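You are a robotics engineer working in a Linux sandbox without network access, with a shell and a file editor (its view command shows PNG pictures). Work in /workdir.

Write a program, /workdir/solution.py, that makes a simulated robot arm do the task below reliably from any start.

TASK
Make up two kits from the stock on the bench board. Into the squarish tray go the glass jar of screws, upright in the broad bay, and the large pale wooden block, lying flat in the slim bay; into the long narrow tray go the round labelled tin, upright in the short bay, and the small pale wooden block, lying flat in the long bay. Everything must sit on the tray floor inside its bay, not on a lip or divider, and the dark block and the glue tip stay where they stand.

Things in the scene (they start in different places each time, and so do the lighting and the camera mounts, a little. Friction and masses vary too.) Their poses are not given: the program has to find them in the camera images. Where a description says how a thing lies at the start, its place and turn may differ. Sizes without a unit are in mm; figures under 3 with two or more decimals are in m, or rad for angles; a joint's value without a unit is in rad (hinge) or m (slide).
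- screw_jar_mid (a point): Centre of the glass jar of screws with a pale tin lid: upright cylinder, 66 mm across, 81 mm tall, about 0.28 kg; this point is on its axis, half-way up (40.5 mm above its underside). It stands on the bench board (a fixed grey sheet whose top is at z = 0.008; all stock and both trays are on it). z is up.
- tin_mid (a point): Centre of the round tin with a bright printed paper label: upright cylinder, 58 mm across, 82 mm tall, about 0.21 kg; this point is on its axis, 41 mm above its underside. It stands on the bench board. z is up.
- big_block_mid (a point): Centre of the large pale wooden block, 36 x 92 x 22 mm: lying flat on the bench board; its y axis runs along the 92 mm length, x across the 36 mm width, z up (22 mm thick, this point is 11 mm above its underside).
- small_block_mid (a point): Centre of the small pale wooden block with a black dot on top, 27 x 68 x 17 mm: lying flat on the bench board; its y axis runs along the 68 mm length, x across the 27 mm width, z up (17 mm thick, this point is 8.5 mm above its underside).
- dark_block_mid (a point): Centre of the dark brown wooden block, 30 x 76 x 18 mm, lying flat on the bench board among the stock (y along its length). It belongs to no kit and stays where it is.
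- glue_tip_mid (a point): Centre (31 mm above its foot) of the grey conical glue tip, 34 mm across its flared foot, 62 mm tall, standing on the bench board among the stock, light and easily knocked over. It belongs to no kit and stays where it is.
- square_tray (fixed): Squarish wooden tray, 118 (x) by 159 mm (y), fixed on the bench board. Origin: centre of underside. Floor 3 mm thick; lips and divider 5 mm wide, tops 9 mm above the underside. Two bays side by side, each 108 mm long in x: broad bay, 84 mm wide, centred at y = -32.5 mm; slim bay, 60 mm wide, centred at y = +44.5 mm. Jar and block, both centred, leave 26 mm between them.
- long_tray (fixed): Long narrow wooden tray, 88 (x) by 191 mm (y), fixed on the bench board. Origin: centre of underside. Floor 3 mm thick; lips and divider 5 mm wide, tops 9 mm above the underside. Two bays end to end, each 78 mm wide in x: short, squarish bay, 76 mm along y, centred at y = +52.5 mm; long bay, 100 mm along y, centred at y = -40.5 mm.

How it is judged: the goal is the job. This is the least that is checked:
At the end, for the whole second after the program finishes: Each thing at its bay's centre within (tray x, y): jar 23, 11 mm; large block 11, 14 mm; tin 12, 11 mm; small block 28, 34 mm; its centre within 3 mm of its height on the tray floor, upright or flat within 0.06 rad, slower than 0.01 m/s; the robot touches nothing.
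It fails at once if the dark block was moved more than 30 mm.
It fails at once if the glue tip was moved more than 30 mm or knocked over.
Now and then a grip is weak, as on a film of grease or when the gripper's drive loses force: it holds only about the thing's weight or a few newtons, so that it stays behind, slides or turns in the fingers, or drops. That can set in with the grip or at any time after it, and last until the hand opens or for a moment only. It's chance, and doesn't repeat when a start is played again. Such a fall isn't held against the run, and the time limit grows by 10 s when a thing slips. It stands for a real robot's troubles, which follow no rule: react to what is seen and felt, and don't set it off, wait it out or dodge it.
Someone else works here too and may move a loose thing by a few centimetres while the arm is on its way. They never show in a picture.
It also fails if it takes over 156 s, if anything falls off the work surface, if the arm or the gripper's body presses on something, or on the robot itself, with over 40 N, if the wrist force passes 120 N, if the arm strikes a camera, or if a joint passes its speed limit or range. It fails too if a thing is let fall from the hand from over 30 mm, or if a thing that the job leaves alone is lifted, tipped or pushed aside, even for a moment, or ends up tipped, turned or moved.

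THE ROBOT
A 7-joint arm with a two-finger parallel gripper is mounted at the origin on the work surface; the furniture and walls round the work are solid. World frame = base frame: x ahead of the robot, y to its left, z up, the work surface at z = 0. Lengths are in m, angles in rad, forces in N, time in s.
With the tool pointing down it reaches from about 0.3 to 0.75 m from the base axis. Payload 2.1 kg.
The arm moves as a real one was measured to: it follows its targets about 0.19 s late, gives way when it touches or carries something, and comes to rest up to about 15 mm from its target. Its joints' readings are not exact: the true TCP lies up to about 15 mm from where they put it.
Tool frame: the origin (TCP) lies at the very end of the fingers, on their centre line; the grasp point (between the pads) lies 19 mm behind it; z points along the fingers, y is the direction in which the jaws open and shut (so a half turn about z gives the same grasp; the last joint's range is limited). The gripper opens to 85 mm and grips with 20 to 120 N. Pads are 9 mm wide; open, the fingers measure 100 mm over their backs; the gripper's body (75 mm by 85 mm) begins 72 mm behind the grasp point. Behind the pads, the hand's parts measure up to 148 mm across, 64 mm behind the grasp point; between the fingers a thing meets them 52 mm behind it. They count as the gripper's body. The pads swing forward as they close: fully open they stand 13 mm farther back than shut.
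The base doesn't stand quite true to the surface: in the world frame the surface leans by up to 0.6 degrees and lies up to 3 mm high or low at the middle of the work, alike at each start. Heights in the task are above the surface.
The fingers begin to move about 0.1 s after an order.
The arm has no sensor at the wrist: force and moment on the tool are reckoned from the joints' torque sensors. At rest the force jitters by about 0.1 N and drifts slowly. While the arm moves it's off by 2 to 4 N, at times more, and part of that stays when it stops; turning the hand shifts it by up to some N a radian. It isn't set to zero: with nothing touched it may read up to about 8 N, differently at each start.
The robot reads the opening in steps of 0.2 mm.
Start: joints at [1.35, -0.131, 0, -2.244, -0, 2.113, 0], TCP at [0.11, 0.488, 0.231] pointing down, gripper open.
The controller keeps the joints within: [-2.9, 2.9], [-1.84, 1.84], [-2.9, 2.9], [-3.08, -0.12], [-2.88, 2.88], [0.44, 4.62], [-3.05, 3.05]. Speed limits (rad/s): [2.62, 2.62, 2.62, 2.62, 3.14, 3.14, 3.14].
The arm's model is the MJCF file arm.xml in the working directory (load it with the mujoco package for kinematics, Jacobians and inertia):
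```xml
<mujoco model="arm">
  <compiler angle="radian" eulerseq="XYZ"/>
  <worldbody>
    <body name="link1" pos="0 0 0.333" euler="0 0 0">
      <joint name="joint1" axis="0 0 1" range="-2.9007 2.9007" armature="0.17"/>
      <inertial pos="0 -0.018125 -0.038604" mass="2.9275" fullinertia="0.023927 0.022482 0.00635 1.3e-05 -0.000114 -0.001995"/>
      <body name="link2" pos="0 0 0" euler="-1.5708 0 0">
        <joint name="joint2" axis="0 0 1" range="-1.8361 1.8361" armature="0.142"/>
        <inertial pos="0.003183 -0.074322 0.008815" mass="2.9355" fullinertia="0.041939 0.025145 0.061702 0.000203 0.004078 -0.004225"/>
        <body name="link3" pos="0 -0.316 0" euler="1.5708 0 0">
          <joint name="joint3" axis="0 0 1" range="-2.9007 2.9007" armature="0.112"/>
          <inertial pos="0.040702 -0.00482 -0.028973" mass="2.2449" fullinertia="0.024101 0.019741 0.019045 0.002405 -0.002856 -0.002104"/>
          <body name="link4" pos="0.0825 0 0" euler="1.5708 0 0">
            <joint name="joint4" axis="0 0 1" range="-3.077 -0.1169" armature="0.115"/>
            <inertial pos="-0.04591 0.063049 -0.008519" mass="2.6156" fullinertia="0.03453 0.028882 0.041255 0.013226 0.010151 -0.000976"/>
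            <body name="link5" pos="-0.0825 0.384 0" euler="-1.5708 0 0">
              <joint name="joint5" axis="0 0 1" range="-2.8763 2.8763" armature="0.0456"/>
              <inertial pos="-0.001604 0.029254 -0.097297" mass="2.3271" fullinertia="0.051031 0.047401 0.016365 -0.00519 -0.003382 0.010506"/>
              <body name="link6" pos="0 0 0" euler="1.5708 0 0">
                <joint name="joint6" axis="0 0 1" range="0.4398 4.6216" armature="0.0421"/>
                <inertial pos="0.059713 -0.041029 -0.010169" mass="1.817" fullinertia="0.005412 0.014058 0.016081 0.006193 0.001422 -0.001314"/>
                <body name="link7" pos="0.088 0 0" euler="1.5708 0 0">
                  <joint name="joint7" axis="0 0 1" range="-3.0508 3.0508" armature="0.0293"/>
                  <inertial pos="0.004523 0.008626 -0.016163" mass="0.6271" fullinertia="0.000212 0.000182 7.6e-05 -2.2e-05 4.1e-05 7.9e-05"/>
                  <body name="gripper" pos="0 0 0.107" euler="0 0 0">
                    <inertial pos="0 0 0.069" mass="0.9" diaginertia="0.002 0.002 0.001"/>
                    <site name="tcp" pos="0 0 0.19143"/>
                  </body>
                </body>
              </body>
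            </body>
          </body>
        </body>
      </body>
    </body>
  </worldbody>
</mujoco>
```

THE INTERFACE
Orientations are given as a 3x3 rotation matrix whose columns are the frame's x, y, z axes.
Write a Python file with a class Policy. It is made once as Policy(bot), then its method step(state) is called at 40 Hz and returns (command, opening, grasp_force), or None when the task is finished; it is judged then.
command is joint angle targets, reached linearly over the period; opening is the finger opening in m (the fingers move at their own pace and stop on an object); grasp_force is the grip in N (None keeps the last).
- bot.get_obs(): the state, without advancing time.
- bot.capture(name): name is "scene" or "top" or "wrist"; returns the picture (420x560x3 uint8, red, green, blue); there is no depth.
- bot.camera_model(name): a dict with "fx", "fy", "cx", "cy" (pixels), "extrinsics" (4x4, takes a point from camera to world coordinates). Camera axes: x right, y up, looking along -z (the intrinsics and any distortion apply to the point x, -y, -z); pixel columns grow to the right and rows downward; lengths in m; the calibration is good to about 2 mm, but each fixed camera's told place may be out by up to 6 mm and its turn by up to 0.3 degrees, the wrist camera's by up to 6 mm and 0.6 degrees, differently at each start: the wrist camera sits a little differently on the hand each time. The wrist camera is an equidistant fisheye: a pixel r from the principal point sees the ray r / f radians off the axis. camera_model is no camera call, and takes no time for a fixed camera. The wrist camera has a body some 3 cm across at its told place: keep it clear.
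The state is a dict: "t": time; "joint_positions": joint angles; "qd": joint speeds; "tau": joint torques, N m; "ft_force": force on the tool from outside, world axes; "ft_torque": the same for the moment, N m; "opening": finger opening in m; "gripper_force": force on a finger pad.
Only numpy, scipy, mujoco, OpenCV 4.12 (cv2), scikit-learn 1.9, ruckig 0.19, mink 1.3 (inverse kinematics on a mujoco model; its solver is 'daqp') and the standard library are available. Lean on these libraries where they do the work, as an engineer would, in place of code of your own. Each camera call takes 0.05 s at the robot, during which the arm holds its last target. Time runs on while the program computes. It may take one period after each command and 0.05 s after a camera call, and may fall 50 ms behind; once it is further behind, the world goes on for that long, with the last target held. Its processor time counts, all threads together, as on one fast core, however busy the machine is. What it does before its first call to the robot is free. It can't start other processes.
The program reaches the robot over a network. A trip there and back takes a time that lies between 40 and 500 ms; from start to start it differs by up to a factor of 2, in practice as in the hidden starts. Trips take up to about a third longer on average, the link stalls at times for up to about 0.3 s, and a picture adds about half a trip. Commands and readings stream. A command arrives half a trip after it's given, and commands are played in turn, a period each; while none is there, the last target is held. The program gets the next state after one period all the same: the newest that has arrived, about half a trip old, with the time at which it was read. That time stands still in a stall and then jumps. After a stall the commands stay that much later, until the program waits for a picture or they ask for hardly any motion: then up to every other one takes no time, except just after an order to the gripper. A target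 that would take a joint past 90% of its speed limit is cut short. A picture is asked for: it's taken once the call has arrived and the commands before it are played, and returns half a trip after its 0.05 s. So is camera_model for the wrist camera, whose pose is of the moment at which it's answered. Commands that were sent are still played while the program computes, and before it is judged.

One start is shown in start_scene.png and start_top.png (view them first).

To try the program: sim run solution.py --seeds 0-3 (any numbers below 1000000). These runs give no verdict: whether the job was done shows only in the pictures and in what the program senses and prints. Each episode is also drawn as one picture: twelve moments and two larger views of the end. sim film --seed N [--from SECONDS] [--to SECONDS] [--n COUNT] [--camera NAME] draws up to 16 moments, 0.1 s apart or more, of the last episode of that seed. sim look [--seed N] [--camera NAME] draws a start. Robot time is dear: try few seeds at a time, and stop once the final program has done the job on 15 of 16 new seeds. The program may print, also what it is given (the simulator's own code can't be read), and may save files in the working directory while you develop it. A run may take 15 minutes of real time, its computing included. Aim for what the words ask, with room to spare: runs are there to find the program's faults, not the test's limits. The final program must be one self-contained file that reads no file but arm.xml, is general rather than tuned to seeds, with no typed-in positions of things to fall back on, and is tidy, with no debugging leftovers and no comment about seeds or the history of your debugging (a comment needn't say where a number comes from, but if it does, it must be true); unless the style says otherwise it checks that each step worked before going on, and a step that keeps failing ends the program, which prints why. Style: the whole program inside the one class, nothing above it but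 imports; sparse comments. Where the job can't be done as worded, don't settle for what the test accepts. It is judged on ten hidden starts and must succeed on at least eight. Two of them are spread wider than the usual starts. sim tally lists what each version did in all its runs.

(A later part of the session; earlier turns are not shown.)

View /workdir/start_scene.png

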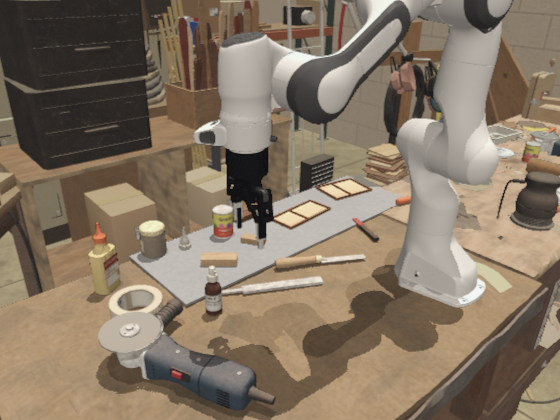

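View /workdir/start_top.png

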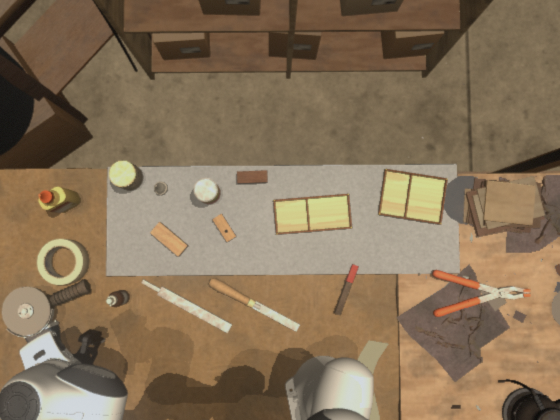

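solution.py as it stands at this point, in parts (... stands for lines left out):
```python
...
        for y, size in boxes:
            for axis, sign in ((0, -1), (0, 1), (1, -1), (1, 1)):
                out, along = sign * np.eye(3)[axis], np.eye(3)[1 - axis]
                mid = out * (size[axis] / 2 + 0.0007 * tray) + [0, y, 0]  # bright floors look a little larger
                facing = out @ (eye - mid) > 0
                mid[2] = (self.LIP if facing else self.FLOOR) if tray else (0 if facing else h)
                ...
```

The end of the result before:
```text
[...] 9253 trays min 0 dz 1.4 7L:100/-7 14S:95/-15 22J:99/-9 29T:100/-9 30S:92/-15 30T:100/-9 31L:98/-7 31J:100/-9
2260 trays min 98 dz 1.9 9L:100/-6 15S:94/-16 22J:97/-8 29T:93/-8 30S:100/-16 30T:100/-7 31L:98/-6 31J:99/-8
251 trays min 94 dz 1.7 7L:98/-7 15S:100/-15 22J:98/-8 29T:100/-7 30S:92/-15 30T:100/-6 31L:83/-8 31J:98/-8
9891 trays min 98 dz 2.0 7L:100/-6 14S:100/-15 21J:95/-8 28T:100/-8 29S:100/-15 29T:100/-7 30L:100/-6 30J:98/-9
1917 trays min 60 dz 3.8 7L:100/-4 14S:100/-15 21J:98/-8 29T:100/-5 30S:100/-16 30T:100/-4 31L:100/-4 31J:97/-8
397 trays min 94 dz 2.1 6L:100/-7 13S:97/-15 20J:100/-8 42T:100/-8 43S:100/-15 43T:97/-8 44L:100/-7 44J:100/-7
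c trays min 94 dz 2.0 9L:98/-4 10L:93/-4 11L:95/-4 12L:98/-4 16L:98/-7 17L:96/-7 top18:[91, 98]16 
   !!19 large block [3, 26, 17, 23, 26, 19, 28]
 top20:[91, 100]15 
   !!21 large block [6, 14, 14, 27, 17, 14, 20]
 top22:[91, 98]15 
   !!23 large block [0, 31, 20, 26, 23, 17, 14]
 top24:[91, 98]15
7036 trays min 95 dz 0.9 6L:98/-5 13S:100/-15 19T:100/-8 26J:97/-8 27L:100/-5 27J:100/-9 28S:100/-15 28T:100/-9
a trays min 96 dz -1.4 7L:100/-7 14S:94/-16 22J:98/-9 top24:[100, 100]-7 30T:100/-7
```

```bash
cd /workdir; sed -i 's/0.0007 \* tray) + \[0, y, 0\]  # bright floors look a little larger/0.0011 * tray) + [0, y, 0]  # bays look a little larger than they are/' solution.py; sed -n 1,560p solution.py
```

```bash
cd /workdir; sed -n '561,$p' solution.py
```

```text
from collections import deque
from itertools import product
from types import SimpleNamespace

import cv2
import mujoco
import numpy as np
from ruckig import InputParameter, Ruckig, Trajectory
from scipy.ndimage import gaussian_filter1d
from scipy.optimize import least_squares
from scipy.sparse.csgraph import dijkstra
from scipy.spatial import cKDTree
from scipy.spatial.transform import Rotation


class Policy:
    """Maps the board from above, then picks and places by the wrist camera.

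    Poses are 4x4 with the origin on a thing's underside. The map is in the top camera's
    frame; adding `shift` gives the frame of the joint readings near the hand.
    """

    class Failure(Exception):
        pass

    DT = 0.025
    BOARD_Z, FLOOR, LIP = 0.008, 0.003, 0.009
    SIZE = {
        "square tray": (0.118, 0.159, 0.009), "long tray": (0.088, 0.191, 0.009),
        "jar": (0.066, 0.066, 0.081), "tin": (0.058, 0.058, 0.082),
        "dark block": (0.030, 0.076, 0.018), "large block": (0.036, 0.092, 0.022),
        "small block": (0.027, 0.068, 0.017), "glue tip": (0.034, 0.034, 0.062),
    }
    ROUND = {  # rim radius, heights of the rim's upper and lower edge, radius and height of the foot
        "jar": (0.0325, 0.081, 0.071, (0.032, 0.008)),
        "tin": (0.0288, 0.082, 0.077, (0.028, 0.005)),
        "glue tip": (0.015, 0.004, 0.004, None),
    }
    TRAYS = "square tray", "long tray"
    BAYS = {  # tray, centre along its y, bay size
        "large block": ("square tray", 0.0445, (0.108, 0.060)),
        "small block": ("long tray", -0.0405, (0.078, 0.100)),
        "jar": ("square tray", -0.0325, (0.108, 0.084)),
        "tin": ("long tray", 0.0525, (0.078, 0.076)),
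    }
    GRIP_Z = {"large block": 0.009, "small block": 0.006, "jar": 0.055, "tin": 0.055}
    MASS = {"large block": 0.04, "small block": 0.02, "jar": 0.28, "tin": 0.21}
    OPEN, GRIP_FORCE, HOVER = 0.085, 60.0, 0.115
    TRIES, DEADLINE = 6, 150.0

    DRIVEN = [0, 1, 3, 5, 6]
    JOINT_K, TOOL_K = [40, 30, 50, 25, 35, 25, 10], [750, 750, 750, 15, 15, 15]
    JOINT_D, TOOL_D = [4, 6, 5, 5, 3, 2, 1], [37, 37, 37, 2, 2, 2]
    FRICTION = [[-0.6, -1.7, 0, -0.9, 0, -0.45, -0.35], [0.7, 0.7, 0, 1.2, 0, 0.58, 0.45]]

    def __init__(self, bot):
        cv2.setNumThreads(1)
        self.bot = bot
        self.model = mujoco.MjModel.from_xml_path("arm.xml")
        self.data = mujoco.MjData(self.model)
        self.friction = np.array(self.FRICTION)
        self.torque, self.heading = np.zeros(7), np.zeros(7)
        self.opening, self.payload = self.OPEN, 0.0
        self.map, self.shift, self.shifts = {}, np.zeros(3), []
        self.calibrated, self.done, self.trail = False, set(), deque(maxlen=200)
        self.job = self.work()

    def step(self, state):
        self.state = state
        self.trail.append(state)
        try:
            next(self.job)
        except StopIteration:
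            return None
        except self.Failure as why:
            print("Stopped:", why)
            return None
        return self.command, self.opening, self.GRIP_FORCE

    def say(self, text):
        print(f"{self.state['t']:6.1f} s  {text}")

    # ---- geometry

    @staticmethod
    def pose(p, yaw=0.0):
        T = np.eye(4)
        T[:2, :2] = [[np.cos(yaw), -np.sin(yaw)], [np.sin(yaw), np.cos(yaw)]]
        T[:3, 3] = p
        return T

    @staticmethod
    def tilted(T, turn, pivot):
        """T turned by a rotation vector about a point, both given in its parent frame."""
        D = np.eye(4)
        D[:3, :3] = Rotation.from_rotvec(turn).as_matrix()
        D[:3, 3] = pivot - D[:3, :3] @ pivot
        return D @ T

    def tool(self, way):
        return self.pose(way[:3], way[3]) @ np.diag([1.0, -1, -1, 1])

    @staticmethod
    def yaw(T):
        return np.arctan2(T[1, 0], T[0, 0])

    @staticmethod
    def apply(T, points):
        return points @ T[:3, :3].T + T[:3, 3]

    @staticmethod
    def wrap(angle, period=np.pi):
        return (angle + period / 2) % period - period / 2

    @staticmethod
    def setback(opening):
        """How far the fingertips stand behind the TCP."""
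        return 0.0572 - np.sqrt(0.0575 ** 2 - (opening / 2 - 0.0055) ** 2)

    def where(self, name):
        return self.pose(self.shift) @ self.map[name]

    def rings(self, name):
        """Points round a thing's underside and top."""
        w, l, h = self.SIZE[name]
        a = np.linspace(0, 2 * np.pi, 32, endpoint=False)
        xy = np.c_[np.cos(a), np.sin(a)]
        if name not in self.ROUND:
            xy /= np.abs(xy).max(1, keepdims=True)
        return np.vstack([np.c_[xy * [w / 2, l / 2], np.full(32, z)] for z in (0, h)])

    def hand_slices(self, opening):
        """Cross-sections of each finger and its linkage, tool frame: (side, height, point, xyz)."""
        h = np.arange(0, 0.111, 0.005)
        inner = np.interp(h, [0, 0.05, 0.11], [opening / 2, opening / 2, 0.005])
        back = opening / 2 + np.array([0.008, 0.009, 0.015, 0.032])
        outer = np.interp(h, [0, 0.03, 0.05, 0.066, 0.1], [*back, max(back[-1], 0.069)])
        depth = np.interp(h, [0, 0.03, 0.045, 0.07], [0.005, 0.007, 0.014, 0.019])
        z = -h - self.setback(opening)
        side = np.stack([np.c_[s * depth, y, z] for s in (-1, 0, 1)
                         for y in (inner, (inner + outer) / 2, outer)], 1)
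        return np.stack([side, side * [1, -1, 1]])

    def gap(self, name, points, flat=False):
        """Distance of points from a mapped thing, or from its footprint."""
        w, l, h = self.SIZE[name]
        p = self.apply(np.linalg.inv(self.where(name)), points)
        if name in self.ROUND:
            radius = w / 2
            if name == "glue tip":  # a cone, with a margin as only the top camera places it
                radius = 0.004 + (radius if flat else np.interp(p[:, 2], [0, h], [radius, 0.004]))
            side = np.hypot(p[:, 0], p[:, 1]) - radius
        else:
            d = np.abs(p[:, :2]) - [w / 2, l / 2]
            side = np.linalg.norm(d.clip(0), axis=1) + d.max(1).clip(None, 0)
        over = p[:, 2] - h
        return side if flat else np.where(over > 0, np.hypot(side.clip(0), over), side)

    def clearance(self, points, skip):
        return min((self.gap(n, points).min(), n) for n in self.map if n != skip and "tray" not in n)

    def tray_gap(self, points):
        return np.min([self.gap(kit, points, flat=True) for kit in self.TRAYS], 0)

    def vacant(self, name, points):
        return np.all([self.gap(n, points, flat=True) > 0.002 for n in self.map
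                       if n != name and n not in self.TRAYS], 0)

    def overhang(self, points):
        p = self.apply(np.linalg.inv(self.board), points - self.shift)
        return (np.abs(p[:, :2]) - self.board_half).max(1)

    # ---- vision

    @staticmethod
    def project(view, points):
        p = (points - view.T[:3, 3]) @ view.T[:3, :3] * [1, -1, -1]
        if view.fisheye:
            r = np.hypot(p[..., 0], p[..., 1]) + 1e-9
            scale = np.arctan2(r, p[..., 2]) / r
        else:
            scale = 1 / p[..., 2]
        return p[..., :2] * scale[..., None] * view.f + view.c

    @staticmethod
    def sample(image, pixels):
        return cv2.remap(image, pixels.astype(np.float32), None, cv2.INTER_LINEAR)

    @staticmethod
    def make_view(image, camera, T, fisheye):
        return SimpleNamespace(image=image.astype(np.float32) + 8, T=T, fisheye=fisheye,
                               free=np.ones(image.shape[:2], np.float32),
                               lips=np.zeros(image.shape[:2], np.float32), trays={}, darker=0,
                               f=np.array([camera["fx"], camera["fy"]]),
                               c=np.array([camera["cx"], camera["cy"]]))

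    def paint(self, view, mask, points, value, margin):
        hull = cv2.convexHull(self.project(view, points).round().astype(np.int32))
        cv2.fillConvexPoly(mask, hull, value)
        cv2.polylines(mask, [hull], True, value, max(2 * margin, 1))

    def hide_hand(self, view, opening):
        palm = np.array(list(product((-0.03, 0.03), (-0.04, 0, 0.04), (-0.114, -0.14))))
        self.paint(view, view.free, self.apply(view.hand, palm), 0, 3)
        for side in self.apply(view.hand, self.hand_slices(opening)):
            for pair in zip(side, side[1:]):
                self.paint(view, view.free, np.vstack(pair), 0, 2)

    @staticmethod
    def tint(rgb):
        return -np.diff(np.log(np.maximum(rgb, 1)), axis=-1)

    def balance(self, view):
        """Takes the board's tint in this picture as neutral."""
        u = np.mgrid[-1:1:30j, -1:1:60j].reshape(2, -1).T * self.board_half
        px = self.project(view, self.apply(self.board, np.c_[u, np.zeros(len(u))]) + self.shift)[None]
        tint = self.tint(self.sample(view.image, px)[self.sample(view.free, px) > 0.99])
        warmth = tint.sum(1)
        view.neutral = np.median(tint[warmth <= np.percentile(warmth, 40)], 0) if len(tint) else np.zeros(2)

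    def likeness(self, view, name, rgb):
        red, yellow = np.moveaxis(self.tint(rgb) - view.neutral, -1, 0)
        if name == "dark block":
            margin = np.minimum(red - 0.15, red - yellow + 0.01)
        elif "block" in name:
            margin = np.minimum(np.minimum(red - 0.03, yellow - 0.1), yellow - red + 0.1)
        elif name == "jar":
            margin = np.minimum(yellow + 0.05, 0.2 - red)
        elif name == "tin":
            margin = np.minimum(0.16 - yellow, 0.2 - red)
        elif name == "glue tip":
            margin = 0.2 - np.maximum(red, yellow)
        else:
            margin = yellow - 0.06
        return np.clip(0.5 + margin / 0.08, 0, 1).astype(np.float32)

    def outline(self, name, T, eye):
        """The edges seen from `eye`, in the thing's frame: points, tangents and outward directions."""
        if name == "pads":
            y, tip = self.state["opening"] / 2 + 0.00065, -self.setback(self.state["opening"])
            rows = [((x, s * y, tip - h), (0, 0, 1), (x, 0, 0)) for s in (-1, 1)
                    for x in (-0.0045, 0.0045) for h in np.linspace(0.006, 0.03, 12)]
            rows += [((x, s * y, tip), (1, 0, 0), (0, 0, 0.004)) for s in (-1, 1)
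                     for x in np.linspace(-0.001, 0.003, 6)]
            return np.array(rows, float).transpose(1, 0, 2)
        w, l, h = self.SIZE[name]
        eye = self.apply(np.linalg.inv(T), eye)
        if name in self.ROUND:
            a = np.linspace(0, 2 * np.pi, 64, endpoint=False)
            out = np.c_[np.cos(a), np.sin(a), 0 * a]
            radius, top, skirt, foot = self.ROUND[name]
            facing = out @ eye - radius
            points = out * radius + np.outer(np.where(facing > 0, skirt, top), [0, 0, 1])
            if foot:
                near = out[facing > 0.03 * eye[2]]
                points, out = np.vstack([points, near * foot[0] + [0, 0, foot[1]]]), np.vstack([out, near])
            return points, np.cross([0, 0, 1], out), out
        tray = "tray" in name
        boxes = [b[1:] for b in self.BAYS.values() if b[0] == name] if tray else [(0, (w, l))]
        rows = []
        for y, size in boxes:
            for axis, sign in ((0, -1), (0, 1), (1, -1), (1, 1)):
                out, along = sign * np.eye(3)[axis], np.eye(3)[1 - axis]
                mid = out * (size[axis] / 2 + 0.0011 * tray) + [0, y, 0]  # bays look a little larger than they are
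                facing = out @ (eye - mid) > 0
                mid[2] = (self.LIP if facing else self.FLOOR) if tray else (0 if facing else h)
                half = size[1 - axis] / 2 - 0.004
                count = int(half / 0.002) if tray else 16
                points = mid + np.outer(np.linspace(-half, half, count), along)
                rows.append(np.broadcast_arrays(points, along, out))
        return np.concatenate(rows, 1)

    def image_edges(self, view, T, outline):
        points, along, out = outline
        px, ahead, outside = (self.project(view, self.apply(T, points + 1e-3 * d)) for d in (0, along, out))
        normal = (ahead - px)[:, ::-1] * [1, -1]
        normal *= np.sign(((outside - px) * normal).sum(1))[:, None]
        return px, normal / (np.linalg.norm(normal, axis=1, keepdims=True) + 1e-12)

    def fit(self, view, name, T, sigma, spans=(5, 3, 2)):
        """Snaps the outline to the picture's edges. Returns the pose and the share of it that fits."""
        sigma = np.array(sigma)
        live = sigma > 0

        def moved(x):
            full, D = np.zeros(6), np.eye(4)
            full[live] = x * sigma[live]
            D[:3, :3], D[:3, 3] = Rotation.from_rotvec(full[3:]).as_matrix(), full[:3]
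            return T @ D

        x = np.zeros(live.sum())
        for span in spans:
            outline = self.outline(name, moved(x), view.T[:3, 3])
            px, normal = self.image_edges(view, moved(x), outline)
            steps = np.arange(-span - 1, span + 1.1, 0.5)
            line = px[:, None] + normal[:, None] * steps[:, None]
            seen = self.sample(view.free, line).min(1) > 0.99
            if seen.mean() < (0.15 if "tray" in name else 0.3):
                return T, 0.0
            tangent = (normal[:, ::-1] * [1, -1])[:, None]
            rgb = np.mean([self.sample(view.image, line + k * tangent)[seen] for k in (-2, -1, 0, 1, 2)], 0)
            level = rgb.mean((1, 2))[:, None]
            slope = (rgb[:, 4:] - rgb[:, :-4]) / level[..., None]
            light = slope.mean(2)
            mix = np.cross(rgb[:, 2:-2] / level[..., None], slope)
            if name == "pads":
                edge = light * (rgb[:, :-4].mean(2) < rgb.mean(2).min(1, keepdims=True) + 25)
            elif "tray" in name:  # lips are redder than the floor, in light or shade
                edge = -2.5 * mix[..., 2] - 0.05 * np.tanh(light / 0.2)
            elif "block" in name:  # redder than the board; redder or darker than a tray's floor
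                edge = 2.5 * mix[..., 2].clip(0) + 0.12 * view.darker * np.tanh(light / 0.15)
                edge += 0.03 * np.tanh(np.abs(light) / 0.1)
            else:
                edge = 1.7 * np.linalg.norm(mix, axis=2) + 0.1 * np.tanh(np.abs(light) / 0.2)
            on_lip = self.sample(view.lips, line)[seen, 2:-2] > ("tray" in name) + 0.01
            edge[on_lip] = 0
            steps = steps[2:-2]
            weight = (edge * np.exp(-0.5 * (steps / span) ** 2)).clip(1e-6)
            near = np.abs(steps - steps[weight.argmax(1)][:, None]) < 1.1
            peak = near * edge.clip(1e-6) ** 3
            found = px[seen] + normal[seen] * ((peak @ steps) / peak.sum(1))[:, None]
            judged = ~on_lip[:, len(steps) // 2 - 2:len(steps) // 2 + 3].any(1)
            strong = judged & ((near * edge).max(1) > 0.05)
            points, normal = outline[0][seen], normal[seen]

            def miss(x):
                return ((self.project(view, self.apply(moved(x), points)) - found) * normal).sum(1)

            for _ in range(2):
                trust = strong / np.sqrt(1 + (2 * miss(x) / span) ** 2)
                x = least_squares(lambda x: np.r_[miss(x) * trust, x], x, max_nfev=3).x
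        close = np.abs(miss(x)) < (1.6 if name in self.ROUND else 1.0)
        return moved(x), (strong & close).sum() / max(judged.sum(), 0.55 * len(judged))

    def search(self, view, name, centre, reach, yaws, allowed=None):
        """Correlates the outline with the picture rectified at its height. Returns the best pose."""
        tray, eye = "tray" in name, view.T[:3, 3]
        res = 0.004 if tray else 0.002 if view.fisheye else 0.0025
        w, l, h = self.SIZE[name]
        z = centre[2] + (self.ROUND[name][1] if name in self.ROUND else h)
        r = int((np.hypot(w, l) / 2 + 0.012) / res)
        nx, ny = (np.broadcast_to(reach, 2) / res).astype(int)
        grid = np.moveaxis(np.mgrid[-nx - r:nx + r + 1, -ny - r:ny + r + 1, :1][..., 0], 0, -1) * res
        px = self.project(view, grid + [centre[0], centre[1], z])
        rgb = self.sample(view.image, px).clip(1)
        free = cv2.erode(self.sample(view.free, px), np.ones((3, 3))) > 0.99
        light = np.log(rgb.mean(2))
        if tray:
            lips = cv2.morphologyEx(light, cv2.MORPH_BLACKHAT, np.ones((5, 5)))
            field = cv2.GaussianBlur(np.tanh(lips / 0.3), (0, 0), 0.8)[..., None]
        elif "block" in name:
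            channels = cv2.GaussianBlur(np.dstack([self.tint(rgb)[..., 0], light]), (0, 0), 0.7)
            slopes = np.stack([cv2.Sobel(channels, -1, *d, scale=1 / 8) for d in ((0, 1), (1, 0))], 2)
            field = 0.25 * view.darker * slopes[..., 1] - slopes[..., 0]
            field /= np.sqrt((field ** 2).sum(2, keepdims=True) + 0.008 ** 2)
        else:
            channels = np.dstack([light, 2.5 * self.tint(rgb)])
            gx, gy = (cv2.Sobel(channels, -1, *d, scale=1 / 8) for d in ((0, 1), (1, 0)))
            field = np.dstack([(gx * gx - gy * gy).sum(2), 2 * (gx * gy).sum(2)])
            field /= (gx * gx + gy * gy).sum(2)[..., None] + 0.03 ** 2
        unknown = ~free if tray else ~free | (cv2.dilate(self.sample(view.lips, px), np.ones((3, 3))) > 0.01)
        field = np.dstack([field * ~unknown[..., None], (0.2 if tray else 0.4) * unknown]).astype(np.float32)
        like = np.where(free, self.likeness(view, name, rgb), 0.7).astype(np.float32)
        side = 2 * int(0.35 * w / res) + 1
        gate = cv2.blur(like, (side, side))[r:-r, r:-r]
        places = grid[r:-r, r:-r] + centre
        if allowed:
            gate = gate * allowed(places.reshape(-1, 3)).reshape(gate.shape)
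        best = (-np.inf, None)
        for yaw in yaws:
            T = self.pose(centre, yaw)
            points, _, out = self.outline(name, T, eye)
            rays = self.apply(T, points + tray * 0.0025 * out) - eye
            cells = ((eye + rays * (z - eye[2]) / rays[:, 2:] - centre)[:, :2] / res + r).round()
            angle = (np.arctan2(out[:, 1], out[:, 0]) + yaw) * (2 if name in self.ROUND else 1)
            stamp = np.zeros((2 * r + 1, 2 * r + 1, field.shape[2]), np.float32)
            np.add.at(stamp, tuple(cells.astype(int).clip(0, 2 * r).T),
                      1 if tray else np.c_[np.cos(angle), np.sin(angle), np.ones_like(angle)])
            score = cv2.matchTemplate(field, stamp / len(points), cv2.TM_CCORR) * gate
            at = np.unravel_index(score.argmax(), score.shape)
            if score[at] > best[0]:
                best = (float(score[at]), self.pose(places[at], yaw))
        return best

    def cues(self, name, T):
        on_tray = "block" in name and self.tray_gap(T[None, :3, 3])[0] < 0.02
        return (0, 1) if on_tray else (0,)

    def match(self, view, name, guess, reach, turn, keep_height):
        round_, tray = name in self.ROUND, name in self.TRAYS
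        yaws = [0] if round_ else self.yaw(guess) + np.arange(-turn, turn + 0.01, 0.1)
        score, start = self.search(view, name, guess[:3, 3], reach, yaws,
                                   None if tray else lambda points: self.vacant(name, points))
        for kit, T in view.trays.items():
            if not tray and not keep_height and self.gap(kit, start[None, :3, 3], flat=True)[0] < -0.015:
                start[2, 3], keep_height = T[2, 3] + self.FLOOR, True
        sigma = [0.01, 0.01, 0 if keep_height else 0.003 if round_ else 0.01, 0, 0, 0 if round_ else 0.2]
        T, share = self.fit(view, name, start, sigma, (7, 4, 2) if view.fisheye else (2, 2, 2))
        level = abs(T[2, 3] - guess[2, 3]) < (0.016 if self.shifts and not tray else 0.028)
        return share * (score > 0.2) * level, view.darker, T

    def locate(self, view, name, guess, reach, turn, keep_height=False):
        """Finds a thing near a guess, resting on the board or in a tray. Returns its pose, or None."""
        if not keep_height:
            guess = self.pose([*guess[:2, 3], self.BOARD_Z + self.shift[2]], self.yaw(guess))
        matches = []
        for view.darker in self.cues(name, guess):
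            matches.append(self.match(view, name, guess, reach, turn, keep_height))
        share, view.darker, T = max(matches, key=lambda match: match[0])
        if 0 < share < 0.92 and view.fisheye and self.may_lean(name, T):
            T, share = self.try_leaning(view, name, T, share)
        view.darker = 0
        return T if share > 0.58 else None

    def try_leaning(self, view, name, T, share):
        """Takes the thing to lean on a lip only if that fits clearly better than level."""
        top = self.apply(T, np.array([0, 0, self.SIZE[name][2]]))
        sigma = [0.01, 0.01, 0.002, 0.05, 0.05, 0 if name in self.ROUND else 0.2]
        fits = [self.fit(view, name, self.tilted(self.pose([0, 0, 0.003 * any(lean)]) @ T, lean, top), sigma)
                for lean in ([0, 0, 0], [0.11, 0, 0], [-0.11, 0, 0], [0, 0.11, 0], [0, -0.11, 0])]
        share = max([share] + [s for other, s in fits if other[2, 2] > np.cos(0.05)])
        other, other_share = max(fits, key=lambda fit: fit[1])
        return (other, other_share) if other_share > max(share + 0.1, 0.7) and other[2, 2] > 0.95 else (T, share)

    def may_lean(self, name, T):
        on_tray = self.tray_gap(self.apply(T, self.rings(name)[:32])).min() < 0.005
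        return on_tray and name in self.BAYS and (name in self.ROUND or self.overstep(name, T) > -0.005)

    def mark_lips(self, view, kit, T):
        w, l, _ = self.SIZE[kit]
        x, y = w / 2 - 0.0025, l / 2 - 0.0025
        centre, size = next(bay[1:] for bay in self.BAYS.values() if bay[0] == kit)
        divider = centre - np.sign(centre) * (size[1] / 2 + 0.0025)
        bars = [((-x, v), (x, v)) for v in (-y, divider, y)] + [((u, -y), (u, y)) for u in (-x, x)]
        corners = np.array(list(product((-0.003, 0.003), (-0.003, 0.003), (0.002, self.LIP))))
        for a, b in bars:
            stops = np.linspace([*a, 0], [*b, 0], 7)
            for pair in zip(stops, stops[1:]):
                self.paint(view, view.lips, self.apply(T, np.vstack([corners + p for p in pair])), 1, 2 if view.fisheye else 0)

    def top_view(self):
        image = self.bot.capture("top")
        camera = self.bot.camera_model("top")
        return self.make_view(image, camera, np.array(camera["extrinsics"]), False)

    def find_board(self, view):
        """The board is the largest cool-coloured patch within the arm's reach."""
        grid = np.moveaxis(np.mgrid[0.2:0.8:0.004, -0.75:0.75:0.004, self.BOARD_Z:1][..., 0], 0, -1)
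        px = self.project(view, grid)
        warmth = self.tint(cv2.blur(self.sample(view.image, px), (3, 3))).sum(2)
        inside = cv2.erode(self.sample(view.free, px), np.ones((5, 5))) > 0.99
        cool = inside & (warmth < np.percentile(warmth[inside], 12) + 0.13)
        cool = cv2.morphologyEx(cool.astype(np.uint8), cv2.MORPH_OPEN, np.ones((5, 5)))
        _, labels, stats, _ = cv2.connectedComponentsWithStats(cool)
        patch = grid[labels == 1 + stats[1:, cv2.CC_STAT_AREA].argmax()][:, :2]
        centre, size, angle = cv2.minAreaRect(patch.astype(np.float32))
        self.board = self.pose([*centre, self.BOARD_Z], np.radians(angle))
        self.board_half = np.array(size) / 2 + 0.004

    def find_on_board(self, view, name):
        """Searches the whole board, away from the other mapped things."""
        def allowed(points):
            ok = self.overhang(points + self.shift) < -0.008
            for other in self.map.keys() - {name}:
                if "tray" not in other or name not in self.map:
                    ok &= self.gap(other, points + self.shift, flat=True) > 0.4 * self.SIZE[name][0]
            return ok

        yaws = [0] if name in self.ROUND else np.linspace(0, np.pi, 20, endpoint=False)
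        if "tray" in name:
            yaws = np.linspace(0, 2 * np.pi, 80, endpoint=False)
        reach = np.abs(self.board[:2, :2]) @ self.board_half
        score, T = self.search(view, name, self.board[:3, 3], reach, yaws, allowed)
        if score < 0.2:
            raise self.Failure(f"the {name} can't be seen on the board")
        sigma = [0.005, 0.005, 0, 0, 0, 0 if name in self.ROUND else 0.1]
        self.map[name] = T if name == "glue tip" else self.fit(view, name, T, sigma, (2, 2, 2))[0]

    def map_board(self, view):
        self.find_board(view)
        self.balance(view)
        for name in self.SIZE:
            self.find_on_board(view, name)
        patch = np.moveaxis(np.mgrid[-0.015:0.015:8j, -0.015:0.015:8j, 0.081:1][..., 0], 0, -1)
        jar, tin = (self.tint(self.sample(view.image, self.project(view, self.apply(self.map[n], patch))))
                    for n in ("jar", "tin"))
        if jar[..., 1].mean() < tin[..., 1].mean():  # the jar's lid is the yellower
            self.map["jar"], self.map["tin"] = self.map["tin"], self.map["jar"]

    def calibrate(self, view):
        """Corrects the wrist camera's mount from where it sees the black finger pads.

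        The brightest value of each pixel over the pictures so far clears dark things from behind them.
        """
        self.brightest = np.maximum(self.brightest, view.image)
        still = SimpleNamespace(**{**vars(view), "image": self.brightest, "T": self.told_mount})
        sigma = [0.01, 0.01, 0.01, 0, 0, 0.004]
        fits = [self.fit(still, "pads", self.pose(p), sigma, (6, 3, 3))
                for p in product((-0.004, 0, 0.004), (-0.004, 0, 0.004), (-0.003, 0.003))]
        T, share = max(fits, key=lambda fit: fit[1] - 100 * max(np.linalg.norm(fit[0][:3, 3]) - 0.008, 0))
        if share > 0.88 and np.linalg.norm(T[:3, 3]) < 0.012:
            self.mount, self.calibrated = np.linalg.inv(T) @ self.told_mount, True
            view.T = view.hand @ self.mount

    def look(self, cover=None):
        """A wrist picture with the nearby trays found. `cover`: points of a held thing, tool frame."""
        image = self.bot.capture("wrist")
        self.take_stock()
        view = self.make_view(image, self.lens, self.hand @ self.mount, True)
        view.hand = self.hand
        if not self.calibrated:
            self.calibrate(view)
        self.hide_hand(view, self.state["opening"])
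        self.balance(view)
        self.find_trays(view, cover)
        return view

    def find_trays(self, view, cover):
        gaps = {kit: self.gap(kit, view.hand[None, :3, 3], flat=True)[0] for kit in self.TRAYS}
        free = view.free.copy()
        for name in self.BAYS:
            if self.overstep(name, self.where(name)) < 0.02:
                self.paint(view, view.free, self.apply(self.where(name), self.rings(name)), 0, 3)
        if cover is not None:
            self.paint(view, view.free, self.apply(view.hand, cover), 0, 3)
        for kit in self.TRAYS:
            T = self.locate(view, kit, self.where(kit), 0.025, 0.1) if gaps[kit] < 0.07 else None
            if T is not None:
                view.trays[kit] = T
                if gaps[kit] < 0.01:
                    self.align(T[:3, 3] - self.map[kit][:3, 3])
        for kit, T in view.trays.items():
            self.mark_lips(view, kit, T)
        view.free = free

    def survey(self, view, name):
        """Finds `name` and its neighbours, and lines the map up with them."""
        seen = dict(view.trays)
        for other in [*self.BAYS, "dark block"]:
            guess = self.where(other)
            if other == name or np.linalg.norm(guess[:2, 3] - view.hand[:2, 3]) < 0.17:
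                T = self.locate(view, other, guess, 0.022, 0.2)
                if T is None and other not in self.done and other in self.BAYS:
                    T = self.locate(view, other, guess, 0.09 if other == name else 0.055, 1.6)
                if T is not None:
                    seen[other] = T
        self.align(np.median([self.shift] + [T[:3, 3] - self.map[n][:3, 3] for n, T in seen.items()], 0))
        for other in seen.keys() & self.BAYS.keys():
            self.note(other, seen[other])
        return seen.get(name)

    def align(self, shift):
        self.shift = shift
        self.shifts.append((self.way[:2], shift))

    def recall_shift(self, p):
        if self.shifts:
            places, shifts = map(np.array, zip(*self.shifts))
            self.shift = np.average(shifts, 0, (np.linalg.norm(places - p[:2], axis=1) + 0.05) ** -3)
```

```text
    def note(self, name, T):
        self.map[name] = self.pose([*(T[:2, 3] - self.shift[:2]), self.BOARD_Z], self.yaw(T))

    def in_hand(self, view, name, held):
        """Where the thing now sits in the hand, or None if it isn't seen there."""
        T = view.hand @ held
        fits = []
        for view.darker in self.cues(name, T):
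            fits.append((*self.fit(view, name, T, [0.001, 0.001, 0.0005, 0, 0, 0.01], (2, 2)), view.darker))
        best, share, view.darker = max(fits, key=lambda fit: fit[1])
        if share > 0.7:
            return np.linalg.inv(view.hand) @ best
        if name in self.ROUND:
            slips = [(slide, pitch) for slide in (0, 0.007, 0.014, 0.021) for pitch in (0, -0.15, 0.15)]
            sigma = [0.002, 0.002, 0.004, 0.02, 0.02, 0]
        else:
            slips = [(slide, pitch) for slide in (0, 0.006) for pitch in (0, -0.25, 0.25, -0.55, 0.55)]
            sigma = [0.003, 0.003, 0.002, 0.03, 0.03, 0.03]
        starts = [view.hand @ self.tilted(self.pose([0, 0, slide]) @ held, [0, pitch, 0], np.array([0, 0, -0.01]))
                  for slide, pitch in slips]
        for start in starts:
            other, other_share = self.fit(view, name, start, sigma, (8, 4, 2))
            if other_share > share + 0.1:
                best, share = other, other_share
        return np.linalg.inv(view.hand) @ best if share > 0.5 else None

    # ---- motion

    def forward(self, q):
        self.data.qpos[:] = q
        mujoco.mj_kinematics(self.model, self.data)
        mujoco.mj_comPos(self.model, self.data)
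        T = self.pose(self.data.site("tcp").xpos)
        T[:3, :3] = self.data.site("tcp").xmat.reshape(3, 3)
        return T

    def inverse(self, way, q):
        """Joints 3 and 5 stay where they rest, so the others don't fight their friction."""
        goal, q, J = self.tool(way), q.copy(), np.zeros((6, 7))
        for _ in range(3):
            T = self.forward(q)
            mujoco.mj_jacSite(self.model, self.data, J[:3], J[3:], self.model.site("tcp").id)
            turn = Rotation.from_matrix(goal[:3, :3] @ T[:3, :3].T).as_rotvec()
            error = np.r_[goal[:3, 3] - T[:3, 3], 0.05 * turn]
            J[3:] *= 0.05
            q[self.DRIVEN] += np.linalg.lstsq(J[:, self.DRIVEN], error, rcond=None)[0]
        return q.clip(*(self.model.jnt_range + [0.03, -0.03]).T)

    def impedance(self, q):
        """The servo's stiffness and damping in joint space, and the payload's torque."""
        self.forward(q)
        J = np.zeros((6, 7))
        mujoco.mj_jacBody(self.model, self.data, J[:3], J[3:], self.model.body("gripper").id)
        return (np.diag(self.JOINT_K) + J.T * self.TOOL_K @ J,
                np.diag(self.JOINT_D) + J.T * self.TOOL_D @ J, 9.81 * self.payload * J[2])

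    def take_stock(self, learn=True):
        """Restarts the reference from where the arm rests; the servo's error there shows the friction."""
        self.state = self.bot.get_obs()
        self.q = np.array(self.state["joint_positions"])
        K, _, load = self.impedance(self.q)
        self.torque = K @ (self.command - self.q) - load
        for j in self.DRIVEN:
            if learn and abs(self.heading[j]) > 0.9 and abs(self.state["qd"][j]) < 0.02:
                side = int(self.heading[j] > 0)
                usual, change = self.FRICTION[side][j], self.torque[j] - self.friction[side, j]
                change *= 0.8 if change * self.heading[j] > 0 else 0.3  # coasting past the goal says less
                self.friction[side, j] = np.clip(self.friction[side, j] + change, usual - 1.2, usual + 1.2)
        self.heading[:] = 0
        self.hand = self.forward(self.q)
        self.way = np.r_[self.hand[:3, 3], self.yaw(self.hand)]
        self.way[3] = self.q[0] - self.q[6] + self.wrap(self.way[3] - self.q[0] + self.q[6], 2 * np.pi)

    def sync(self, learn=True):
        self.bot.camera_model("wrist")  # answered once all commands sent have been played
        self.take_stock(learn)

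    def wait(self, seconds):
        for _ in range(round(seconds / self.DT)):
            yield

    def move(self, *ways, speed=0.3, stop=None, rest=0.35):
        """Glides through (x, y, z, yaw) points. Returns False if `stop` cut it short."""
        ways, scale = np.array([self.way, *ways]), [1, 1, 1, 0.2]
        along = np.r_[0, np.cumsum(np.linalg.norm(np.diff(ways, axis=0) * scale, axis=1) + 1e-6)]
        marks = np.linspace(0, along[-1], 201)
        path = np.column_stack([np.interp(marks, along, column) for column in ways.T])
        path = np.pad(path, ((200, 200), (0, 0)), "reflect", reflect_type="odd")
        path = gaussian_filter1d(path, min(0.012 / marks[1], 25), axis=0)[200:-200]
        task, timing = InputParameter(1), Trajectory(1)
        task.current_position, task.target_position = [0.0], [along[-1]]
        task.max_velocity, task.max_acceleration, task.max_jerk = [speed], [0.6], [4.0]
        Ruckig(1).calculate(task, timing)
        solved = self.inverse(path[0], self.q)
        residue = self.q - solved
        count = max(int(timing.duration / self.DT) + 1, 6)
        for i in range(1, count + 1):
            if stop and stop():
                self.steer()
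                return False
            s = timing.at_time(timing.duration * i / count)[0][0]
            self.way = np.array([np.interp(s, marks, column) for column in path.T])
            solved = self.inverse(self.way, solved)
            q = solved + residue * (1 - s / along[-1])
            change, self.q = q - self.q, q
            share = np.minimum(np.abs(change) / 0.0006, 0.5)
            self.torque += (np.where(change > 0, *self.friction[::-1]) - self.torque) * share
            self.heading += (np.sign(change) - self.heading) * share
            self.torque[[2, 4]] += 0.1 * (-15 * q[[2, 4]] - self.torque[[2, 4]])
            self.steer(change / self.DT)
            yield
        self.steer()
        for _ in self.wait(rest):
            if stop and stop():
                return False
            yield
        return True

    def steer(self, velocity=np.zeros(7)):
        K, D, load = self.impedance(self.q)
        self.command = self.q + np.linalg.solve(K, self.torque + load + 0.8 * D @ velocity)

    def pressing(self, limit):
        start = self.state["ft_force"][2]
        return lambda: self.state["ft_force"][2] - start > limit

    def at_height(self, z, way=None):
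        way = self.way if way is None else way
        return np.array([way[0], way[1], z, way[3]])

    def hover_z(self):
        return self.BOARD_Z + self.shift[2] + self.HOVER

    def rise(self):
        if self.way[2] < self.hover_z() - 0.012:
            yield from self.move(self.at_height(self.hover_z()), rest=0)

    def travel(self, way):
        yield from self.rise()
        top = max(self.way[2], way[2])
        yield from self.move(self.at_height(top), self.at_height(top, way), way, speed=0.38)

    # ---- planning

    def turns(self, yaw, p, period):
        """The hand's turns, `period` apart, that the last joint can reach at p."""
        bearing = np.arctan2(p[1], p[0])
        options = bearing + self.wrap(yaw - bearing, period) + period * np.arange(-12, 13)
        return options[np.abs(options - bearing) < 2.6]

    def grips(self, name):
        """Ways to hold a thing: offset along it, the hand's turn to it, width held, opening on the way in."""
        w, l, _ = self.SIZE[name]
        if name in self.ROUND:
            holds = [(0, 0, w)]
        else:
            holds = [(y, np.pi / 2, w) for y in (0, -0.01, 0.01, -0.02, 0.02)] + [(0, 0, l)] * (l < 0.075)
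        return [SimpleNamespace(offset=y, turn=turn, width=width, opening=min(width + play, self.OPEN),
                                cost=0.25 * abs(y) + 0.008 * (width > w) + 0.6 * (0.022 - play))
                for y, turn, width in holds for play in (0.022, 0.013)]

    def grip_way(self, name, T, grip, near):
        p = self.apply(T, np.array([0, grip.offset, self.GRIP_Z[name]]))
        p[2] -= self.setback(grip.width)
        return np.r_[p, near if name in self.ROUND else near + self.wrap(self.yaw(T) + grip.turn - near)]

    def room(self, name, way, opening):
        points = self.apply(self.tool(way), self.hand_slices(opening).reshape(-1, 3))
        gap, other = self.clearance(points, name)
        return min(gap, 0.07 - self.overhang(points).max()), other

    def bay(self, name, tray=None):
        kit, y, size = self.BAYS[name]
        tray = self.where(kit) if tray is None else tray
        return tray @ self.pose([0, y, self.FLOOR], np.pi / 2 if size[0] > size[1] else 0)

    def plan_grip(self, name, T, park=None):
        """The grip with room round the hand at both ends, and a view of the tray."""
        goal = self.bay(name) if park is None else park
        tray_side = (self.where(self.BAYS[name][0]) - goal)[:2, 3].clip(-0.05, 0.05)
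        period = np.pi / 8 if name in self.ROUND else np.pi
        plans = []
        for grip in self.grips(name):
            picks, puts = ([(a, *self.room(name, self.grip_way(name, pose, grip, a), opening))
                            for a in self.turns(self.yaw(pose) + grip.turn, pose[:3, 3], period)]
                           for pose, opening in ((T, grip.opening), (goal, self.let_go(grip.width))))
            for (a, gap, other), (b, put_gap, put_other) in product(picks, puts):
                gap, other = min((gap, other), (put_gap, put_other))
                cost = (grip.cost - min(gap, 0.022) - 2 * min(gap, 0.006) + 0.001 * abs(b)
                        + 0.002 * (abs(a - self.way[3]) + abs(b - a))
                        + 0.06 * (tray_side @ [np.cos(b), np.sin(b)])
                        + 0.1 * abs(T[:2, 2] @ [np.cos(a), np.sin(a)]))
                plans.append(SimpleNamespace(cost=cost, grip=grip, yaw=a, put_yaw=b, gap=gap, nearest=other,
                                             goal=goal))
        return min(plans, key=lambda plan: plan.cost)

    def let_go(self, width):
        return min(width + (0.018 if width > 0.05 else 0.008), self.OPEN)

    def effort(self, name):
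        """Things with room to be gripped and a low way out go first."""
        T = self.where(name)
        plan = self.plan_grip(name, T)
        start = self.grip_way(name, T, plan.grip, plan.yaw)
        end = self.grip_way(name, plan.goal, plan.grip, plan.put_yaw)
        ways = self.route(name, start, end, np.linalg.inv(self.tool(start)) @ T, plan.grip.width)
        return plan.gap < 0.008, round(ways[0, 2] - start[2], 3)

    def board_grid(self):
        nx, ny = (self.board_half / 0.0125).astype(int)
        cells = np.mgrid[-nx:nx + 1, -ny:ny + 1, :1].reshape(3, -1).T * 0.0125
        return self.apply(self.board, cells) + self.shift

    def route(self, name, start, end, held, width):
        """A low way across the board that passes round the other things, so that a drop does no harm."""
        nodes = self.board_grid()
        radius = self.SIZE[name][1] / 2
        toll = 1 + 10 * np.clip(1 + (self.overhang(nodes) + radius) / 0.02, 0, 2)
        for other in self.map.keys() - {name}:
            weight, margin = (1.5, 0.005) if "tray" in other else (40 if other == "glue tip" else 15, 0.035)
            toll += weight * np.clip((margin + radius - self.gap(other, nodes, flat=True)) / 0.035, 0, 2) ** 2
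        tree = cKDTree(nodes[:, :2])
        graph = tree.sparse_distance_matrix(tree, 0.029, output_type="coo_matrix")
        graph.data *= toll[graph.row] + toll[graph.col]
        first, last = tree.query([start[:2], end[:2]])[1]
        before, chain = dijkstra(graph, indices=first, return_predecessors=True)[1], [last]
        while chain[-1] != first:
            chain.append(before[chain[-1]])
        xy = np.vstack([start[:2], nodes[chain[-2:0:-1], :2], end[:2]])
        along = np.r_[0, np.cumsum(np.linalg.norm(np.diff(xy, axis=0), axis=1) + 1e-6)]
        u = np.linspace(0, 1, 60)
        xy = np.column_stack([np.interp(u * along[-1], along, column) for column in xy.T])
        xy = np.pad(xy, ((59, 59), (0, 0)), "reflect", reflect_type="odd")
        xy = gaussian_filter1d(xy, min(0.02 * 60 / along[-1], 12), axis=0)[59:-59]
        ways = np.c_[xy, np.full(60, start[2]), start[3] + (end[3] - start[3]) * u]
        thing = self.rings(name)
        body = np.vstack([self.apply(held, np.vstack([thing, thing / 2])),
                          self.hand_slices(width)[:, ::2].reshape(-1, 3)])
        swept = np.vstack([self.apply(self.tool(way), body) for way in ways])
        ends = np.linalg.norm(xy - xy[0], axis=1).clip(None, np.linalg.norm(xy - xy[-1], axis=1))
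        needed = np.repeat(np.interp(ends, [0, 0.04], [0.006, 0.014]), len(body))
        others = [n for n in self.map if n != name and "tray" not in n]
        for lift in (0.038, 0.055, 0.08, 0.102):
            if all((self.gap(n, swept + [0, 0, lift]) > needed).all() for n in others):
                break
        return ways + [0, 0, lift, 0]

    def free_spot(self, name):
        nodes = self.board_grid()
        room = np.min([self.gap(n, nodes, flat=True) for n in self.map], 0)
        room = np.minimum(np.minimum(room, 0.11), 0.05 - self.overhang(nodes))
        room[self.overhang(nodes) > -0.05] = 0
        distance = np.linalg.norm(nodes - self.where(name)[:3, 3], axis=1)
        return self.pose(nodes[np.argmax(room - 0.05 * distance)])

    def overstep(self, name, T, tray=None):
        """How far the thing reaches past its bay's walls; negative when inside."""
        bay = self.bay(name, tray)
        points = self.apply(np.linalg.inv(bay) @ T, self.rings(name))
        return (np.abs(points[:, :2]) - np.sort(self.BAYS[name][2]) / 2).max()

    # ---- the job

    def refind(self, name):
        """Swings the arm out of the top camera's way and looks for the thing again."""
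        yield from self.rise()
        yield from self.move(self.at_height(self.home[2]), self.home, speed=0.38)
        view = self.top_view()
        self.take_stock()
        self.shift = np.zeros(3)
        self.balance(view)
        for kit in self.TRAYS:
            view.trays[kit] = self.map[kit]
            self.mark_lips(view, kit, self.map[kit])
        T = self.locate(view, name, self.map[name], 0.02, 0.2)
        if T is None:
            self.find_on_board(view, name)
        else:
            self.note(name, T)
        return T

    def hover(self, way):
        yield from self.rise()
        self.opening = self.OPEN
        for lift in (0, 0.03, 0.07, 0.12):
            yield from self.travel(self.at_height(self.hover_z() + lift, way) + [0, lift / 2, 0, 0])
            view = self.look()
            if self.calibrated:
                return view
        raise self.Failure("the wrist camera can't make out the finger pads")

    def close_in(self, name, T, plan):
        """Brings the open fingers round the thing, looking at each stop. Returns its pose, or None."""
        self.opening = plan.grip.opening
        way = self.grip_way(name, T, plan.grip, plan.yaw)
        for _ in range(5):
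            above = T[2, 3] + self.SIZE[name][2] + 0.008
            error = np.linalg.norm(way[:2] - self.way[:2])
            if error < 0.0035 and abs(way[3] - self.way[3]) < 0.06 and self.way[2] < above + 0.012:
                break
            steps = self.at_height(max(above, self.way[2]), way), self.at_height(above, way)
            if not (yield from self.move(*steps, speed=0.2, stop=self.pressing(15))):
                return None
            T = self.locate(self.look(), name, T, 0.015, 0.1)
            if T is None:
                return None
            self.note(name, T)
            way = self.grip_way(name, T, plan.grip, way[3])
        else:
            return None
        steps = [self.at_height(self.way[2], way), way]
        for _ in range(4):
            if not (yield from self.move(*steps, speed=0.07, stop=self.pressing(10))):
                return None
            T = self.locate(self.look(), name, T, 0.012, 0.1, keep_height=True)
            if T is None:
                return None
            self.note(name, T)
            steps = [self.grip_way(name, T, plan.grip, way[3])]
            error = np.abs((steps[0][:3] - self.way[:3]) @ self.hand[:3, :3]).max()
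            if error < 0.003 or error > 0.012:
                break
        return T if error < 0.005 else None

    def firm(self):
        return self.state["gripper_force"] > 0.5 * self.GRIP_FORCE

    def empty(self):
        return self.state["opening"] < 0.011

    def clasp(self, width):
        self.opening = 0.0
        for _ in self.wait(2.5):
            if self.state["gripper_force"] > 1 or self.empty():
                break
            yield
        yield from self.wait(0.15)
        self.sync(learn=False)
        return abs(self.state["opening"] + 0.002 - width) < 0.006

    def release(self, opening):
        self.opening, self.payload = opening, 0.0
        self.steer()
        for _ in self.wait(2.5):
            if self.state["opening"] > opening - 0.002:
                break
            yield

    def set_down(self, way, width):
        """Lowers the thing until the hand feels it land, then lets go."""
        weight, unloaded = 9.81 * self.payload, self.state["ft_force"][2]
        steps = [self.at_height(self.way[2], way), self.at_height(way[2] - 0.006, way)]
        for _ in range(6):
            yield from self.move(*steps, speed=0.05, stop=self.pressing(weight + 10), rest=0.25)
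            aim = self.way[2]
            self.sync(learn=False)
            if self.state["ft_force"][2] - unloaded > 2.5 + 0.5 * weight or self.empty():
                break
            steps = [self.at_height(min(aim, self.way[2]) - 0.005)]
        yield from self.release(self.let_go(width))

    def gripped(self, name, T):
        """The thing's pose in the hand once the pads have centred it and set it square to themselves."""
        held = np.linalg.inv(self.hand) @ T
        pivot = self.apply(held, np.array([0, 0, self.GRIP_Z[name]]))
        held = self.tilted(held, [-held[1, 2], 0, 0], pivot)
        held[1, 3] = 0
        return held

    def has_slipped(self, name, held, now):
        points = self.rings(name)
        return np.linalg.norm(self.apply(now, points) - self.apply(held, points), axis=1).max() > 0.007

    def put_way(self, name, held, goal, near):
        """The hand's pose that brings the held thing's underside to the goal."""
        way = np.array([0, 0, 0, near])
        if name not in self.ROUND:
            way[3] += self.wrap(self.yaw(goal) - self.yaw(self.tool(way) @ held))
        way[:3] = (goal - self.tool(way) @ held)[:3, 3]
        return way

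    def lost(self, name, held):
        self.say(f"the {name} slipped out")
        fallen = self.forward(self.state["joint_positions"]) @ held
        for state in reversed(self.trail):
            if state["opening"] > self.SIZE[name][0] - 0.008:
                fallen = self.forward(state["joint_positions"]) @ held
                break
        self.note(name, fallen)
        self.payload = 0.0
        return False

    def deliver(self, name, T, plan, to_bay):
        """Grips, carries and puts down. Returns whether the thing got there."""
        width, goal = plan.grip.width, plan.goal
        for last in (False, False, True):
            spanned = yield from self.clasp(width)
            if spanned and self.firm():
                break
            self.say(f"no firm grip on the {name}")
            yield from self.release(plan.grip.opening)
            if last or not spanned:
                return False
        held, start = self.gripped(name, T), self.way
        ways = self.route(name, start, self.put_way(name, held, goal, plan.put_yaw), held, width)
        self.payload = self.MASS[name]
        yield from self.move(ways[0], speed=0.15, stop=self.empty, rest=0.25)
        view = self.look()
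        if self.empty():
            return self.lost(name, held)
        now = self.in_hand(view, name, held)
        if now is None or self.has_slipped(name, held, now) or not self.firm():
            self.say(f"the {name} is slipping; putting it back for a fresh grip")
            yield from self.set_down(start, width)
            return False
        held = now
        yield from self.move(*ways[1:], speed=0.22, stop=self.empty)

        for looks in range(1, 6):
            view = self.look(self.apply(held, self.rings(name)))
            if self.empty():
                return self.lost(name, held)
            now = self.in_hand(view, name, held)
            if now is not None and self.has_slipped(name, held, now):
                self.say(f"the {name} has shifted in the fingers")
                held = now
            points = self.apply(self.hand @ held, self.rings(name))
            tray = view.trays.get(self.BAYS[name][0]) if to_bay else None
            if tray is not None:
                goal = self.bay(name, tray)
            way = self.put_way(name, held, goal, plan.put_yaw)
            height = points[:, 2].min() - goal[2, 3]
            error = np.linalg.norm(way[:2] - self.way[:2]) + 0.03 * abs(way[3] - self.way[3])
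            if error < 0.002 + 0.001 * looks and height < 0.045 and (tray is not None or not to_bay):
                break
            steps = self.at_height(self.way[2], way), self.at_height(self.way[2] - height + 0.02, way)
            yield from self.move(*steps, speed=0.15, stop=self.empty)
        yield from self.set_down(way, width)
        self.note(name, self.hand @ held)
        return True

    def in_bay(self, view, name, T):
        tray = view.trays.get(self.BAYS[name][0])
        if T is None or tray is None:
            return False
        self.note(name, T)
        return T[2, 2] > np.cos(0.05) and self.overstep(name, T, tray) < -0.001

    def take_to(self, name, park=None):
        """Takes a thing to its bay, or out of the way to `park`."""
        self.done.discard(name)
        for _ in range(self.TRIES):
            yield from self.rise()
            if self.state["t"] > self.DEADLINE - 5:
                raise self.Failure(f"no time is left to place the {name}")
            self.recall_shift(self.map[name][:3, 3])
            plan = self.plan_grip(name, self.where(name), park)
            view = yield from self.hover(self.grip_way(name, self.where(name), plan.grip, plan.yaw))
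            T = self.survey(view, name)
            if T is None:
                self.say(f"the {name} isn't seen where it was")
                T = yield from self.refind(name)
                if park is None and T is not None and self.overstep(name, T) < -0.003:
                    break
                continue
            if park is None and self.in_bay(view, name, T):
                break
            plan = self.plan_grip(name, T, park)
            if plan.gap < 0.003:
                if plan.nearest not in self.BAYS or park is not None:
                    raise self.Failure(f"the {plan.nearest} leaves no room to handle the {name}")
                self.say(f"the {plan.nearest} is in the way of the {name}")
                yield from self.take_to(plan.nearest, self.free_spot(plan.nearest))
                continue
            T = yield from self.close_in(name, T, plan)
            if T is None:
                self.say(f"the fingers didn't get round the {name}")
            elif (yield from self.deliver(name, T, plan, park is None)):
                if park is not None:
                    return
                yield from self.move(self.at_height(self.way[2] + 0.045), speed=0.15, rest=0.25)
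                view = self.look()
                if self.in_bay(view, name, self.locate(view, name, self.where(name), 0.015, 0.2)):
                    break
                self.say(f"the {name} isn't seen to be seated in its bay")
        else:
            raise self.Failure(f"the {name} couldn't be placed in {self.TRIES} tries")
        self.say(f"the {name} is in its bay")
        self.done.add(name)

    def inspect(self):
        """Looks each kit over once more, from the block's side, and reopens what is out of place."""
        kits = [("large block", "jar"), ("small block", "tin")]
        for block, can in sorted(kits, key=lambda kit: np.linalg.norm(self.bay(kit[1])[:2, 3] - self.way[:2])):
            self.recall_shift(self.bay(can)[:3, 3])
            a, b = self.bay(block)[:3, 3], self.bay(can)[:3, 3]
            yaws = self.turns(np.arctan2(b[1] - a[1], b[0] - a[0]), b, 2 * np.pi)
            view = yield from self.hover(np.r_[(a + 2 * b) / 3, yaws[0] if len(yaws) else self.way[3]])
            for name in (can, block):
                if not self.in_bay(view, name, self.locate(view, name, self.where(name), 0.015, 0.2)):
                    self.say(f"the {name} needs another look")
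                    self.done.discard(name)

    def fill(self):
        """The jar waits for the large block: the hand wouldn't fit beside it."""
        while len(self.done) < len(self.BAYS):
            ready = [n for n in self.BAYS if n not in self.done and (n != "jar" or "large block" in self.done)]
            yield from self.take_to(min(ready, key=self.effort))

    def work(self):
        self.command = np.array(self.state["joint_positions"])
        self.map_board(self.top_view())
        self.brightest = self.bot.capture("wrist").astype(np.float32) + 8
        self.lens = self.bot.camera_model("wrist")
        self.take_stock()
        self.mount = self.told_mount = np.linalg.inv(self.hand) @ self.lens["extrinsics"]
        self.home = self.way
        yield from self.fill()
        if self.state["t"] < self.DEADLINE - 15:
            yield from self.inspect()
            yield from self.fill()
        yield from self.rise()
        self.say("both kits are made up")
```

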